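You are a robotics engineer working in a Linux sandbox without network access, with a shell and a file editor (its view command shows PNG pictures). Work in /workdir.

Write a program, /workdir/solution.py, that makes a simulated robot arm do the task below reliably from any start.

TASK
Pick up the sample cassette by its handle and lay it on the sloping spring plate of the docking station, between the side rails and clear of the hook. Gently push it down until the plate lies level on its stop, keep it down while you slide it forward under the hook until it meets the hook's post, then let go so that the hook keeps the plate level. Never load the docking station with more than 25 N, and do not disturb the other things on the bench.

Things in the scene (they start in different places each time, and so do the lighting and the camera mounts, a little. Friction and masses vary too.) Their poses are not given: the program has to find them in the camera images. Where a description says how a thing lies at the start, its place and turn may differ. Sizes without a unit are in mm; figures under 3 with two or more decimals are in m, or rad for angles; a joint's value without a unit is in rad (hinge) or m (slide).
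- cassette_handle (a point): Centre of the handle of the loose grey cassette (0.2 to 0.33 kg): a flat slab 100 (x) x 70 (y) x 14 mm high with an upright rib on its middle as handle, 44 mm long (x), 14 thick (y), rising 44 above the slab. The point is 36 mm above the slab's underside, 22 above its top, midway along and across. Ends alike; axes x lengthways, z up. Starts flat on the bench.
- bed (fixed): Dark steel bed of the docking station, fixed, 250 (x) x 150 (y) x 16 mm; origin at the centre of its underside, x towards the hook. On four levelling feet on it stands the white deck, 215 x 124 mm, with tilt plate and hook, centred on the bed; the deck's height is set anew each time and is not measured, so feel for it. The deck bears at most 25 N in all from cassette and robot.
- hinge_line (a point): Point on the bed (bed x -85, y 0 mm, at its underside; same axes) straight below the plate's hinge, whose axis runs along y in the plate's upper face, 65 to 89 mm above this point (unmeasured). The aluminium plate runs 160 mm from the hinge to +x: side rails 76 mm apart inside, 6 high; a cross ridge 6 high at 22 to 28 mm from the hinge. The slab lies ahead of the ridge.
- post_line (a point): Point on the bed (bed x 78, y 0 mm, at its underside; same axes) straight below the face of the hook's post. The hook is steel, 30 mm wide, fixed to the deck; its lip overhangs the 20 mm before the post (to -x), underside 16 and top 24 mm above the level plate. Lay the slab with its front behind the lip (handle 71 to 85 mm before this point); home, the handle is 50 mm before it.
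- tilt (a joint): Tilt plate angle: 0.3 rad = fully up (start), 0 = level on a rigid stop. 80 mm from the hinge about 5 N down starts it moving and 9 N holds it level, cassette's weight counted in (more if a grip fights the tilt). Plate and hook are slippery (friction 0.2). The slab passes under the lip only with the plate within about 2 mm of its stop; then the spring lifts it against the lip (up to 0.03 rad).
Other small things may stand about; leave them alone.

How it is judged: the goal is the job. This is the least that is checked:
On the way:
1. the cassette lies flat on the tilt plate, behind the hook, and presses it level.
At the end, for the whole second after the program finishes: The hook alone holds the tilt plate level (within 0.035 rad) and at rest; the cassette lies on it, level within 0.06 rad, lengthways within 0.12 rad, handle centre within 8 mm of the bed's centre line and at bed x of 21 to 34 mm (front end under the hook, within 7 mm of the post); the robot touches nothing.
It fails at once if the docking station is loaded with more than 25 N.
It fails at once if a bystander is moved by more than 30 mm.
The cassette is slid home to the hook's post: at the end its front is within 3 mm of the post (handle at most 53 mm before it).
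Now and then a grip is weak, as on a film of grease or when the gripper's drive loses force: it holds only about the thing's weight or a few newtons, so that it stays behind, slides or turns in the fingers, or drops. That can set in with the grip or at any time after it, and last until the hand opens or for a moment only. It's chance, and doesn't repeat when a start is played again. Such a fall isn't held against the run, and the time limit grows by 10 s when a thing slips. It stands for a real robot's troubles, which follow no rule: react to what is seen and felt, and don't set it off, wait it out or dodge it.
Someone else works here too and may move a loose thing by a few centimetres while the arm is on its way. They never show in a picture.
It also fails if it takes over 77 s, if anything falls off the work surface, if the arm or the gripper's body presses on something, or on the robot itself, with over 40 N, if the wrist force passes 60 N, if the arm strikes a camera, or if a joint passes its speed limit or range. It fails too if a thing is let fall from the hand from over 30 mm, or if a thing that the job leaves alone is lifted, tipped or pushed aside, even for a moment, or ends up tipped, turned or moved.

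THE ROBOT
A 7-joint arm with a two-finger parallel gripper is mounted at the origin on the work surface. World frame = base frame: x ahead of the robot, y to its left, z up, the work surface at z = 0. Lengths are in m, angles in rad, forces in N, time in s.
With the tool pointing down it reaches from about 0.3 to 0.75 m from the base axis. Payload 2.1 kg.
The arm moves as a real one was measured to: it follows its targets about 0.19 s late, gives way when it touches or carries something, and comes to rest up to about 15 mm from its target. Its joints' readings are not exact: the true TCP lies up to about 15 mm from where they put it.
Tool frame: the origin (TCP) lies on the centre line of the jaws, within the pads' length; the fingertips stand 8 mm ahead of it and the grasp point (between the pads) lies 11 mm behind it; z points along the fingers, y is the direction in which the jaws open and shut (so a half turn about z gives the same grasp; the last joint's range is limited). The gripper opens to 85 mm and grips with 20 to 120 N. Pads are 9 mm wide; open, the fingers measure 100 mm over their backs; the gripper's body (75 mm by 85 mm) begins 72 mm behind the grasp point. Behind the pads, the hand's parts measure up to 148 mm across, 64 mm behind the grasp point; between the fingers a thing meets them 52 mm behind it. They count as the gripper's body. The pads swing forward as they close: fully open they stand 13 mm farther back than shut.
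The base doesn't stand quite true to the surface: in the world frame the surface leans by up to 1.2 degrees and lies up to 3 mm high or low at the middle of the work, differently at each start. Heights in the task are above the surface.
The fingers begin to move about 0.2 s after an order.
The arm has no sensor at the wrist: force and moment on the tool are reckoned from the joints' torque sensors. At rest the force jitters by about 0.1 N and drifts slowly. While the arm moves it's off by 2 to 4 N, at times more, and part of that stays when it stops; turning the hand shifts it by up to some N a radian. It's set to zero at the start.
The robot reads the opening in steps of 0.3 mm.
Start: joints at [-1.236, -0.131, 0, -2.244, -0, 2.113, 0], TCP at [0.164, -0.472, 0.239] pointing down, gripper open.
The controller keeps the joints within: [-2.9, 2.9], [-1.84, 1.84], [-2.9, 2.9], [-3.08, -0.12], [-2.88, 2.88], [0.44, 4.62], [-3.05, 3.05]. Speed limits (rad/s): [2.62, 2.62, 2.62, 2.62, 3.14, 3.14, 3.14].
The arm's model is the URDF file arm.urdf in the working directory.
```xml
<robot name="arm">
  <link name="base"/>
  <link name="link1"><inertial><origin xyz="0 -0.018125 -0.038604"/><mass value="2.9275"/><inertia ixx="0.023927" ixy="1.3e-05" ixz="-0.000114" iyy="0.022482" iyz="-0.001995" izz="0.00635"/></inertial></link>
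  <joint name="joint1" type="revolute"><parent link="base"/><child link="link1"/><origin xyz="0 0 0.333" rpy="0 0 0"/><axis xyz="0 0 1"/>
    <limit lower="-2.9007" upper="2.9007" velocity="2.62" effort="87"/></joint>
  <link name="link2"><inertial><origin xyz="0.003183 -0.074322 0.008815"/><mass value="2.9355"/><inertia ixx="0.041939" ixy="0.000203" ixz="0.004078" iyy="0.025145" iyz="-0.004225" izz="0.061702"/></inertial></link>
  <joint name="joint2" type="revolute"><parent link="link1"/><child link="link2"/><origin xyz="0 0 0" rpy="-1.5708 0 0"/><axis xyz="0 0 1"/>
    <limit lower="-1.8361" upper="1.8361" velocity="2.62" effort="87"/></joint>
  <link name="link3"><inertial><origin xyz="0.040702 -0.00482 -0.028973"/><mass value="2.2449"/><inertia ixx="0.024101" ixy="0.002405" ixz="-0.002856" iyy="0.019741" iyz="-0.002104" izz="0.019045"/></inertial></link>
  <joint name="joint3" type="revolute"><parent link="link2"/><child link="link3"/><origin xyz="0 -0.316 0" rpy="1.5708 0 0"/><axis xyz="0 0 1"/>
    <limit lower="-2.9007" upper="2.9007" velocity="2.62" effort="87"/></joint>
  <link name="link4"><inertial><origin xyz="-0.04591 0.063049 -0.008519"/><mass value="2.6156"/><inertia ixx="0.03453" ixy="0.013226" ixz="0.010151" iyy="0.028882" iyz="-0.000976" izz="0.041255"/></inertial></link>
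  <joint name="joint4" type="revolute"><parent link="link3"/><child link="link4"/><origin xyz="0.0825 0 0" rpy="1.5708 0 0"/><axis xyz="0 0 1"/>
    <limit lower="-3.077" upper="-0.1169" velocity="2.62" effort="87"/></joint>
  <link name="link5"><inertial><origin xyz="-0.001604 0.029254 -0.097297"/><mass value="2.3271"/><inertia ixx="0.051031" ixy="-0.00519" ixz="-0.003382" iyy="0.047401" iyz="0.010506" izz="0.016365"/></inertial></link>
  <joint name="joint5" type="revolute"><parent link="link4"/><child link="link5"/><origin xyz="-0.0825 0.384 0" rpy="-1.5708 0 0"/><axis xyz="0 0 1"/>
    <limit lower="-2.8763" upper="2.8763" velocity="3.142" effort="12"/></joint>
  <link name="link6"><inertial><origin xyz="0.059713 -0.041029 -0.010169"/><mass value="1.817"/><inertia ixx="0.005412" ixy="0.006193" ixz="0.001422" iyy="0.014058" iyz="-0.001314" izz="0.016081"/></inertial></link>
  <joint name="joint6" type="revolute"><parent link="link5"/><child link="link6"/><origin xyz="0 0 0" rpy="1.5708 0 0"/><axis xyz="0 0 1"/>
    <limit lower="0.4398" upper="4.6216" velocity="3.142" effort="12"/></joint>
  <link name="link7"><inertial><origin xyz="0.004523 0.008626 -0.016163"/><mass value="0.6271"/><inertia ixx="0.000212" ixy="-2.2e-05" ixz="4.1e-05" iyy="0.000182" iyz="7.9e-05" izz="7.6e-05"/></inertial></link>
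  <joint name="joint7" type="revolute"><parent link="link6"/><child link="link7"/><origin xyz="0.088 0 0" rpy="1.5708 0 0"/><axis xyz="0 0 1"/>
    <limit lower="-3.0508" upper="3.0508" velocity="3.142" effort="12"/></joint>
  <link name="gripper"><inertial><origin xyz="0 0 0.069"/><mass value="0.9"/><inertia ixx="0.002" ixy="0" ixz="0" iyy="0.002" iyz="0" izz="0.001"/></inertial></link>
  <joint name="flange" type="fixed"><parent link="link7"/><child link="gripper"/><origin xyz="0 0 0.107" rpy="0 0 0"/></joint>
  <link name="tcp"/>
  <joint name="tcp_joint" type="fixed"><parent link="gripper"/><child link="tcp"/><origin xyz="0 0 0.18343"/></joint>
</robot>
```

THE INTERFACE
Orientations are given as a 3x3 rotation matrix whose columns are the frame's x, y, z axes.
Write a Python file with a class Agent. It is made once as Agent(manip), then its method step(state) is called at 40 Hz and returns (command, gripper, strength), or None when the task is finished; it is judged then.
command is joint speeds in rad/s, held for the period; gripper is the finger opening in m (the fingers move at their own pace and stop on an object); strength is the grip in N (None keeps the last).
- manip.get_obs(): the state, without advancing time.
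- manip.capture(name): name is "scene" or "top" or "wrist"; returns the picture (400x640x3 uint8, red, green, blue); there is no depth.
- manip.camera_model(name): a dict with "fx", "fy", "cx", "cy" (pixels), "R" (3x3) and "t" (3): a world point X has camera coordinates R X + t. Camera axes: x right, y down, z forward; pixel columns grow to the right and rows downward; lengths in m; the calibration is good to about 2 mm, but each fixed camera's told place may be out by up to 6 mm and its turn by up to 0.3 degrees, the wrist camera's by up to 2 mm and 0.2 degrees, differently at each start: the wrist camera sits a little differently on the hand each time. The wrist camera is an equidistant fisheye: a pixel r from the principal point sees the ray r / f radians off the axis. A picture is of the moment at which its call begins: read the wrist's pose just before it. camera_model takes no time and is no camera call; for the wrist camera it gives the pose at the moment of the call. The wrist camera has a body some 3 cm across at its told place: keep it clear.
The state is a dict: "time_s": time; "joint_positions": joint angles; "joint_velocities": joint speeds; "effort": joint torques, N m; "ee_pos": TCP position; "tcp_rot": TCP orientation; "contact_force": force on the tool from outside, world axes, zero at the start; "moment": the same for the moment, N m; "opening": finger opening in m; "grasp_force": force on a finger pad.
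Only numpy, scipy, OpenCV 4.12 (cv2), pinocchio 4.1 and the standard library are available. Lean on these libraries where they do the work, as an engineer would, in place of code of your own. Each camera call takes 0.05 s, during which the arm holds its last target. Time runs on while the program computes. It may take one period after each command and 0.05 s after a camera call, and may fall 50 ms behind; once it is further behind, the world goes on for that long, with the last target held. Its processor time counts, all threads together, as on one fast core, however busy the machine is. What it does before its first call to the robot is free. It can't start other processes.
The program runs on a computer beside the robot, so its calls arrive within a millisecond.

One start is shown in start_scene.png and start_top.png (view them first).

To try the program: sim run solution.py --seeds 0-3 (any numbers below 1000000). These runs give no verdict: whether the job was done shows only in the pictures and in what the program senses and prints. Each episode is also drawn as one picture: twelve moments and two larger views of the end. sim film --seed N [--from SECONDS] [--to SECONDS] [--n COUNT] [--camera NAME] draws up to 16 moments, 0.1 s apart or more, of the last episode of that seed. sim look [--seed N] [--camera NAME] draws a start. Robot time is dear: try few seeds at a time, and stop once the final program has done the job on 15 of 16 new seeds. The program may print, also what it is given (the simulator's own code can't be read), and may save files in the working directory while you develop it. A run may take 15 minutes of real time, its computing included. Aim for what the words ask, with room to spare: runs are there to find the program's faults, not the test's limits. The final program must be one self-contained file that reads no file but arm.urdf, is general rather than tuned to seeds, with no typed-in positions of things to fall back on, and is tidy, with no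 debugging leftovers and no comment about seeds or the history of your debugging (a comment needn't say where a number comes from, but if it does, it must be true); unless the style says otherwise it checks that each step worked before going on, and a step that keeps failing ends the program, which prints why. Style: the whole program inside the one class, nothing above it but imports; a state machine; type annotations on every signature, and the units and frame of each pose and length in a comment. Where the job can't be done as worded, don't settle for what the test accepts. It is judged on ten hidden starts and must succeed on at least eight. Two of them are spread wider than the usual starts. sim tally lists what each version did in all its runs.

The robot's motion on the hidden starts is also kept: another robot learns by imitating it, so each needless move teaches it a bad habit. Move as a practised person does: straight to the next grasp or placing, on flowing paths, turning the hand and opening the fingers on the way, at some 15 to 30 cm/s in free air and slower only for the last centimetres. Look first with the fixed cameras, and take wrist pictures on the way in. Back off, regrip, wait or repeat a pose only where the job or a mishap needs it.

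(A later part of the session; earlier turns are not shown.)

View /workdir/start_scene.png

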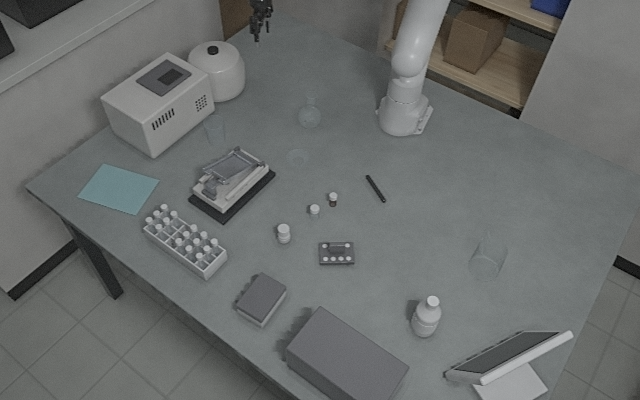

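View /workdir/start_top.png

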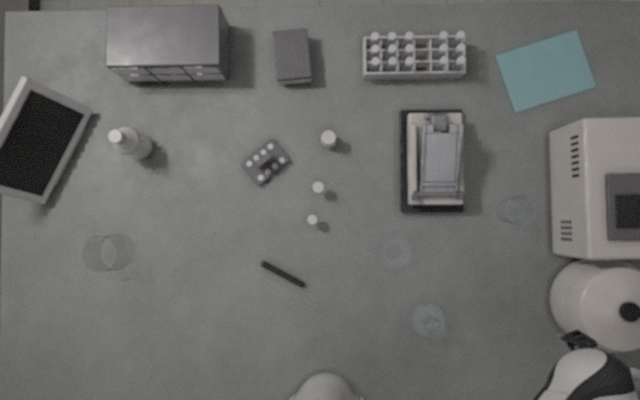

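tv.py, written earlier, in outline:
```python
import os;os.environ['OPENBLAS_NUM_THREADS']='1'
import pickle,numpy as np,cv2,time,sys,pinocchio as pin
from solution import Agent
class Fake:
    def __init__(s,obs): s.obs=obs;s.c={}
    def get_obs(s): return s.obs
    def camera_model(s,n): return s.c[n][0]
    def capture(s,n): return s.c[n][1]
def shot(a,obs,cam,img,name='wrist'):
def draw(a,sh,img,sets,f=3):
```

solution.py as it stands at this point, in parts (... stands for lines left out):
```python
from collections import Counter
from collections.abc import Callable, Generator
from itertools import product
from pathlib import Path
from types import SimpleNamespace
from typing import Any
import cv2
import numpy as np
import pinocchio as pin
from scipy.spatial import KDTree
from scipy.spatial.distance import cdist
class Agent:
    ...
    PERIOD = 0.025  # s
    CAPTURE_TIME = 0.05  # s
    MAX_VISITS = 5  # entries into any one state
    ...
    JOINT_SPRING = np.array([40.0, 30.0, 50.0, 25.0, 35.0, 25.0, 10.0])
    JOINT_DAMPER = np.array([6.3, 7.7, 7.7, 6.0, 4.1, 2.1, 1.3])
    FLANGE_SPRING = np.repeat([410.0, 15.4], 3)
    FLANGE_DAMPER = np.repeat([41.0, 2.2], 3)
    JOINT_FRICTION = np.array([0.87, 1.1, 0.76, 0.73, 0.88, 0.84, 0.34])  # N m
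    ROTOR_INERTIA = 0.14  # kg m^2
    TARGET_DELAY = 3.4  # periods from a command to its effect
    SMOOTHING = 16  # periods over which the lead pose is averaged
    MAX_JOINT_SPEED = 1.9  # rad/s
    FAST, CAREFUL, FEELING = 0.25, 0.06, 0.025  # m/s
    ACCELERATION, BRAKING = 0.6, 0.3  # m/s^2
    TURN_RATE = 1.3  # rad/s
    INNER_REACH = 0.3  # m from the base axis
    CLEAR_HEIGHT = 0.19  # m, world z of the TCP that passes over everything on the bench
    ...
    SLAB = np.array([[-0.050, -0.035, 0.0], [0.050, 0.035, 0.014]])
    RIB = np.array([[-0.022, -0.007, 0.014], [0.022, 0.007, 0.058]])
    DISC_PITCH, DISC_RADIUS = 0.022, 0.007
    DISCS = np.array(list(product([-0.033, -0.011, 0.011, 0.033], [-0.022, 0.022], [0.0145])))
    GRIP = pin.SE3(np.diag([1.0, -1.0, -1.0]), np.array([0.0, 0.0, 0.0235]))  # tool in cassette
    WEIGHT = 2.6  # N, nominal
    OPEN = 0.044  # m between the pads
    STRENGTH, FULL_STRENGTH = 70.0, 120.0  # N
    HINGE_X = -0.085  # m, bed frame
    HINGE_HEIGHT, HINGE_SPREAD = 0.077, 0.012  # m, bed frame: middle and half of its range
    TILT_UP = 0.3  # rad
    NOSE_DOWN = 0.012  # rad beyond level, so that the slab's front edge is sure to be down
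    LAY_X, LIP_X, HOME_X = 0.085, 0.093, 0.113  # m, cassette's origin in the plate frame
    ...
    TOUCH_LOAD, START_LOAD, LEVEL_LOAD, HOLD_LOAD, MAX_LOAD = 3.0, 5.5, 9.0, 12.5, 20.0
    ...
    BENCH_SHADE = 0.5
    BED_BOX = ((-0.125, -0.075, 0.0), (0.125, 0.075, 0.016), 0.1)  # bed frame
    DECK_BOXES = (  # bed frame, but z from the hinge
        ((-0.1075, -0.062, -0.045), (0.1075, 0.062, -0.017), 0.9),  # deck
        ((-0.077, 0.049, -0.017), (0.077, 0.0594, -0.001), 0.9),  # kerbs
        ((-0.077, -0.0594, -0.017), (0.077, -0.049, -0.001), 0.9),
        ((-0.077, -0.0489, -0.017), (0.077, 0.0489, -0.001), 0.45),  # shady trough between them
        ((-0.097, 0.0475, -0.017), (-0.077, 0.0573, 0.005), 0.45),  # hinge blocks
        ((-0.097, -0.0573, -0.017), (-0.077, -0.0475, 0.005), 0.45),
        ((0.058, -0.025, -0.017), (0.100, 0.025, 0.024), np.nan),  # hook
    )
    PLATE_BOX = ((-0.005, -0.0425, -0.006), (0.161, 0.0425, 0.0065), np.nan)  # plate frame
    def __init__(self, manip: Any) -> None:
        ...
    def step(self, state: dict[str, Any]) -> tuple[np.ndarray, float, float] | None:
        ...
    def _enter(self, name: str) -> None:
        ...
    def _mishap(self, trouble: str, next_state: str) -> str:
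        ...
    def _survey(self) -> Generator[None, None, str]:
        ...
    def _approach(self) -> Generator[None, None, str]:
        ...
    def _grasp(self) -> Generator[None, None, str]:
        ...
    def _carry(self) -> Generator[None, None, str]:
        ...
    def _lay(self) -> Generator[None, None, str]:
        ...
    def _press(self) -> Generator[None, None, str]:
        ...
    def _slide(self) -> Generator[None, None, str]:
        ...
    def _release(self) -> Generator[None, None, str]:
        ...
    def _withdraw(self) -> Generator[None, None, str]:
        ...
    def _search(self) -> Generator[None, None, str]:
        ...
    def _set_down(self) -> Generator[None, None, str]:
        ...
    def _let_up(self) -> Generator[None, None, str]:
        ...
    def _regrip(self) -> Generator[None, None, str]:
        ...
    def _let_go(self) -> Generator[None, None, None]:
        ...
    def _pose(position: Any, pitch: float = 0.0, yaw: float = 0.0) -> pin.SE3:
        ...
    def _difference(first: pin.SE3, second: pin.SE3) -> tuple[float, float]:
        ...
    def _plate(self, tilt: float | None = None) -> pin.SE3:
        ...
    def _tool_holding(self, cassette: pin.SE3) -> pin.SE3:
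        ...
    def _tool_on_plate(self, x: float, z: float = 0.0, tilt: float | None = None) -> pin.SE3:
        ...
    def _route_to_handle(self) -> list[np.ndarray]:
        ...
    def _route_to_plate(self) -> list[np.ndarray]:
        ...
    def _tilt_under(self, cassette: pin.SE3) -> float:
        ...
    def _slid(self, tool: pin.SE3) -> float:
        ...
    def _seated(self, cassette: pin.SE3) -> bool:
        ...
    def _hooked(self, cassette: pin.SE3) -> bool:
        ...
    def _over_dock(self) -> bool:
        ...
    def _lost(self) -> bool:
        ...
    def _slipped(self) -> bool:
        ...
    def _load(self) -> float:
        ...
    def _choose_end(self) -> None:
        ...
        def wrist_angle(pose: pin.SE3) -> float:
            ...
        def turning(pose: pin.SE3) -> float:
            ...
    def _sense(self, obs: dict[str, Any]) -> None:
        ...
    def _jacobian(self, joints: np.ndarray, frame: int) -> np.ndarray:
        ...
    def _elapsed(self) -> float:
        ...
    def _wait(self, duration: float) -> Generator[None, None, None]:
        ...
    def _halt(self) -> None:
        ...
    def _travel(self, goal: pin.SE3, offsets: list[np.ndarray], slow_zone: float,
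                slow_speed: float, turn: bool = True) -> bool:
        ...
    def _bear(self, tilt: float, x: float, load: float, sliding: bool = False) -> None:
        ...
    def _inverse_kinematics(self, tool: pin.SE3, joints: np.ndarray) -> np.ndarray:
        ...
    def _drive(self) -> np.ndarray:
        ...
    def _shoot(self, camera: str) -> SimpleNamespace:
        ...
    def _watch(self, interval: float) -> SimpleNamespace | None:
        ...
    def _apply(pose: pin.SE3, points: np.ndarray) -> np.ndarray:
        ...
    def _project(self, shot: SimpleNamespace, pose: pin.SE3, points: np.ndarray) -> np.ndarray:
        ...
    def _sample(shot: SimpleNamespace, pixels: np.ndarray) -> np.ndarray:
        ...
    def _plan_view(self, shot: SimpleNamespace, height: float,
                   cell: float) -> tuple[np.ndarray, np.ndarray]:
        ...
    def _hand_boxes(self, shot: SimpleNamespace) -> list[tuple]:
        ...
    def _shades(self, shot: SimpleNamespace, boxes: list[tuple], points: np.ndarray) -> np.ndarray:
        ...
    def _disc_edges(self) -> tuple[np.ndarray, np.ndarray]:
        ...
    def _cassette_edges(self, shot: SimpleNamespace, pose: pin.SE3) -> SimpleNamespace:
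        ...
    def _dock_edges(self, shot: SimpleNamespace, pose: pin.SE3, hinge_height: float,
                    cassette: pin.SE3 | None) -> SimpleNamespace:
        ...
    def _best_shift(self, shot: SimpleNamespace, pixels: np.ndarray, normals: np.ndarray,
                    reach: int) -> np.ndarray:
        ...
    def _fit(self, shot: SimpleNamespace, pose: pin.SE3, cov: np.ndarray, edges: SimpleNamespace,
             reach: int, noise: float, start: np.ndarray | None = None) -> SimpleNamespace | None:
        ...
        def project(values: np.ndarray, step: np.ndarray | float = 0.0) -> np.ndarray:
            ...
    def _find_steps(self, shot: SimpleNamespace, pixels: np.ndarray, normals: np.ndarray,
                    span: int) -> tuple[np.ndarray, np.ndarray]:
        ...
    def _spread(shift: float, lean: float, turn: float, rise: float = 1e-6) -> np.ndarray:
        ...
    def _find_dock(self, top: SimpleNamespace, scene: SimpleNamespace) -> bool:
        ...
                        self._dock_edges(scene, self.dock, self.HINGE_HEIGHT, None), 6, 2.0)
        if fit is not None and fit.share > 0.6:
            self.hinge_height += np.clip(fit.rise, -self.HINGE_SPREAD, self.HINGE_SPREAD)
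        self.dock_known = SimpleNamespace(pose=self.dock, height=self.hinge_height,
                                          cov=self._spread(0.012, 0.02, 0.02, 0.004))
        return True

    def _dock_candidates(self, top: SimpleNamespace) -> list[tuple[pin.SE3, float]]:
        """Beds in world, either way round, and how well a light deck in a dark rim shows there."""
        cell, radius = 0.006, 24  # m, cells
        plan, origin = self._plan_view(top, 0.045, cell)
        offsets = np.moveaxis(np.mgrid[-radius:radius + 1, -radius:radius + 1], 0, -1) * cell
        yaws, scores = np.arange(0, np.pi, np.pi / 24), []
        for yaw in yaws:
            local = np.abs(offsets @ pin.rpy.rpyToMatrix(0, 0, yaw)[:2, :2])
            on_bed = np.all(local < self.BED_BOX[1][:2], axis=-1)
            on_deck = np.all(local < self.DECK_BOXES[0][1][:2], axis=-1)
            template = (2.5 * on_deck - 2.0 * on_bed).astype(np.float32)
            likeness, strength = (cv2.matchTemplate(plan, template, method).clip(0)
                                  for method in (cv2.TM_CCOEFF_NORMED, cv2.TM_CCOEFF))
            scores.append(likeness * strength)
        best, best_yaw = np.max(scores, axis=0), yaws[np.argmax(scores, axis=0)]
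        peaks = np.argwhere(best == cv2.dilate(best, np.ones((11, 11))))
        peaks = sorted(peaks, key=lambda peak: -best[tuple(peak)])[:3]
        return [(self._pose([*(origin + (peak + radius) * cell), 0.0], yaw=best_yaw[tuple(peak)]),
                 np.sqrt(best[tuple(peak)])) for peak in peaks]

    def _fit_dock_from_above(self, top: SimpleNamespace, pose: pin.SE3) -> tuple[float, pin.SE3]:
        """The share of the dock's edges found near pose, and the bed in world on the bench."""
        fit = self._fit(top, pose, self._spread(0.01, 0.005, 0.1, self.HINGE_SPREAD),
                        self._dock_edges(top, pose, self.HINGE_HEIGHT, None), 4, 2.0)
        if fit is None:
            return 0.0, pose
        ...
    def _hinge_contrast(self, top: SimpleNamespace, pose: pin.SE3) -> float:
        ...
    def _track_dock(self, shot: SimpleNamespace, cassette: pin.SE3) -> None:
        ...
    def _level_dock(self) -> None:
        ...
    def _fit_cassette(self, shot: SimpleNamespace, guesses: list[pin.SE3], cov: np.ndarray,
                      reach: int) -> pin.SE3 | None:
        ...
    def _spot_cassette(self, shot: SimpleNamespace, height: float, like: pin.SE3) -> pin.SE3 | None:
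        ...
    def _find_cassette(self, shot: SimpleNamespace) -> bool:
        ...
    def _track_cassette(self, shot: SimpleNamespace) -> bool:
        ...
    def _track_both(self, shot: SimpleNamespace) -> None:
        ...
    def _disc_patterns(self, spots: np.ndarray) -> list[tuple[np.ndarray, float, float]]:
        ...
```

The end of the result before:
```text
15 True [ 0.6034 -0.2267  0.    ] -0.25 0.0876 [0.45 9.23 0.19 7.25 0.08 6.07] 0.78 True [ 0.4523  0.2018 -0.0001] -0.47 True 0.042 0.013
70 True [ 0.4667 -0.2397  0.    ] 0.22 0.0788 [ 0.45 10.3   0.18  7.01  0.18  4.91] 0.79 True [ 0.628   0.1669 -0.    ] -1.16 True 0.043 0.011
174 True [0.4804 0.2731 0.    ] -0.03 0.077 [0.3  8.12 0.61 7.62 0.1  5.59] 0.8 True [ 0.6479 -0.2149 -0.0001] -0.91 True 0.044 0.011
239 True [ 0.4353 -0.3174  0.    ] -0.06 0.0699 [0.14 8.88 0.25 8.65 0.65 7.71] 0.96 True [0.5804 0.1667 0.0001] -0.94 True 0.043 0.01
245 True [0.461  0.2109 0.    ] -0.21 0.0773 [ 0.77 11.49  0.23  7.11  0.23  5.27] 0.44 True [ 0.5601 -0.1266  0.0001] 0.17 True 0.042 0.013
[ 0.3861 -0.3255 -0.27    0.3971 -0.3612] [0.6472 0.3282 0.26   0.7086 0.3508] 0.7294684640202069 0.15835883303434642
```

```bash
cd /workdir; python3 -c "
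import cv2,numpy as np
cv2.imwrite('/tmp/z.png',np.vstack([np.hstack([cv2.imread(f'data/look_{s}_top.png') for s in r]) for r in ((174,239),(15,70))]))"
```

View /tmp/z.png

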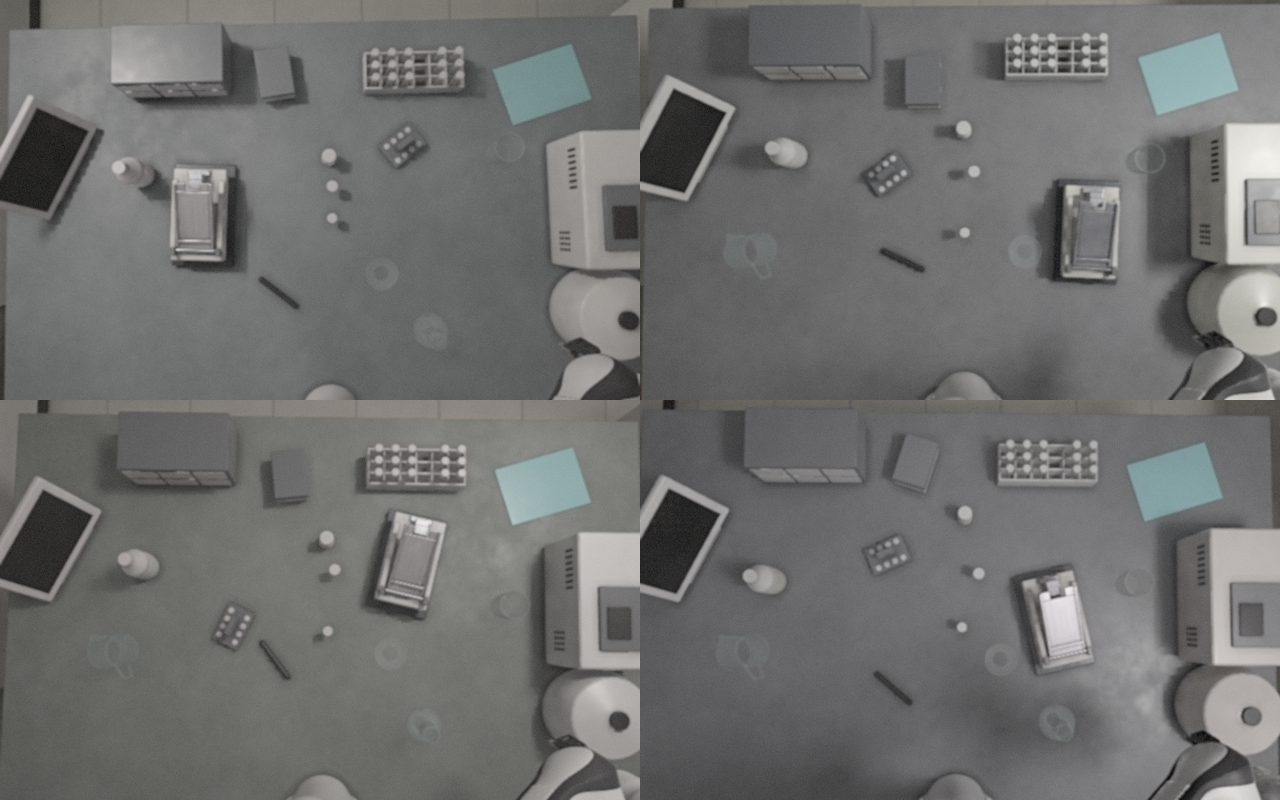

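```bash
cd /workdir; cp /tmp/o /tmp/o_ref; cat > tt.py <<'E'
from tv import *
import re
T={int(l.split()[0]):np.array(re.search(r'\[(.*?)\]',l)[1].split(),float)[:2] for l in open('/tmp/o_ref')}
a=Agent(Fake(d0['obs']));cell,radius=.006,24
off=np.moveaxis(np.mgrid[-radius:radius+1,-radius:radius+1],0,-1)*cell
def masks(yaw):
    L=off@pin.rpy.rpyToMatrix(0,0,yaw)[:2,:2];l=np.abs(L);ins=lambda x,y:np.all(l<[x,y],-1)
    n=lambda m:(m/m.sum()).astype(np.float32)
    return n(ins(.1075,.062)&~ins(.09,.046)),n(ins(.125,.075)&~ins(.11,.063)),n(ins(.14,.09)&~ins(.127,.077)),n(ins(.121,.075)&~ins(.109,.063))
M=[masks(y) for y in np.arange(0,np.pi,np.pi/24)];out={}
for s in T:
    sh=shot(a,d0['obs'],d0['top'][0],cv2.imread(f'data/look_{s}_top.png')[...,::-1].copy(),'top')
    hi,o=a._plan_view(sh,.066,cell);lo,_=a._plan_view(sh,.016,cell);S={}
    for deck,bed,ben,dout in M:
        f=lambda p,k:cv2.matchTemplate(p,k,cv2.TM_CCORR)
        D,B,N,O=f(hi,deck),f(lo,bed),f(lo,ben),f(hi,dout)
        for k,v in dict(a=D-B,b=D-B+.5*(N-B),c=D-O+(N-B),d=D-O,e=D-O+.5*(N-B),f=np.minimum(D-B,D-O)).items(): S[k]=np.maximum(S.get(k,-9),v)
    for k,v in S.items():
        d=np.linalg.norm(o+(np.moveaxis(np.indices(v.shape),0,-1)+radius)*cell-T[s],axis=-1)
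        out.setdefault(k,[]).append(v[d>.03].max()/v[d<.009].max())
for k,v in out.items(): print(k,np.sort(v)[[130,-10,-5,-3,-2,-1]],np.argsort(v)[-3:])
E
python3 tt.py
```

```text
a [0.6088 0.7672 0.8233 0.886  0.9238 0.9991] [153 186 177]
b [0.6415 0.7963 0.8661 0.874  0.9669 1.0681] [ 74 186 177]
c [0.6023 0.7523 0.7742 0.8008 0.8409 1.2459] [137  74 177]
d [0.5955 0.7114 0.7376 0.7508 0.8167 1.1104] [186 239 177]
e [0.5846 0.7102 0.7465 0.7701 0.7807 1.1817] [137  74 177]
f [0.5933 0.7509 0.7825 0.7966 0.8146 0.8326] [212   4 206]
```

```bash
cd /workdir; python3 - <<'E'
s=open('solution.py').read()
def between(a,b,new):
    global s
    i=s.index(a);j=s.index(b,i);s=s[:i]+new+s[j:]
between("    def _dock_candidates","        best, best_yaw",'''    def _dock_candidates(self, top: SimpleNamespace) -> list[tuple[pin.SE3, float]]:
        """Beds in world, either way round, scored by how much lighter the deck's rim is there
        than both the bed's rim and what shows just outside the deck."""
        cell, radius = 0.006, 22  # m, cells
        at_deck, origin = self._plan_view(top, 0.066, cell)
        at_bed, _ = self._plan_view(top, self.BED_BOX[1][2], cell)
        offsets = np.moveaxis(np.mgrid[-radius:radius + 1, -radius:radius + 1], 0, -1) * cell
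        rims = (  # plan view, inner and outer half sizes (m, bed frame)
            (at_deck, (0.090, 0.046), (0.1075, 0.062)),
            (at_deck, (0.109, 0.063), (0.121, 0.075)),
            (at_bed, (0.110, 0.063), (0.125, 0.075)),
        )
        yaws, scores = np.arange(0, np.pi, np.pi / 24), []
        for yaw in yaws:
            local = np.abs(offsets @ pin.rpy.rpyToMatrix(0, 0, yaw)[:2, :2])
            means = []
            for plan, inner, outer in rims:
                rim = np.all(local < outer, axis=-1) & ~np.all(local < inner, axis=-1)
                means.append(cv2.matchTemplate(plan, np.float32(rim / rim.sum()), cv2.TM_CCORR))
            scores.append(means[0] - np.maximum(means[1], means[2]))
''')
s=s.replace("np.sqrt(best[tuple(peak)])) for peak","best[tuple(peak)]) for peak").replace("-best[tuple(peak)])[:3]","-best[tuple(peak)])[:4]")
open('solution.py','w').write(s)
E
python3 tv.py 0 340 > /tmp/o; python3 - <<'E'
import re,numpy as np
T={int(l.split()[0]):np.array(re.search(r'\[(.*?)\]',l)[1].split(),float)[:2] for l in open('/tmp/o_ref')}
for l in open('/tmp/o'):
    m=re.match(r'(\d+) (\w+) \[(.*?)\] (\S+) \S+ \[(.*?)\] (\S+) (\w+) \[(.*?)\]',l); f=np.array(m[5].split(),float).reshape(-1,2);p=f.prod(1)
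    P=np.array(m[3].split(),float)[:2]
    if m[2]!='True' or abs(float(m[4]))>.3 or f[0,0]<.5 or p[1:].max()>.55*p[0] or float(m[6])<.45 or m[7]!='True' or np.linalg.norm(P-T.get(int(m[1]),P))>.003: print(l,T.get(int(m[1])))
E
```

```text
15 True [ 0.6034 -0.2267  0.    ] -0.25 0.0876 [0.45 0.38 0.19 0.26 0.28 0.14 0.12 0.13] 0.78 True [ 0.4523  0.2018 -0.0001] -0.47 True 0.052 0.013
 [ 0.6034 -0.2267]
70 True [ 0.4668 -0.2397  0.    ] 0.22 0.0788 [0.42 0.32 0.18 0.2  0.22 0.19 0.13 0.12] 0.8 True [ 0.628   0.1669 -0.    ] -1.16 True 0.053 0.011
 [ 0.4667 -0.2397]
245 True [0.461  0.2109 0.    ] -0.21 0.0773 [0.77 0.36 0.23 0.2  0.23 0.15 0.37 0.13] 0.44 True [ 0.5601 -0.1266  0.0001] 0.17 True 0.053 0.014
 [0.461  0.2109]
```

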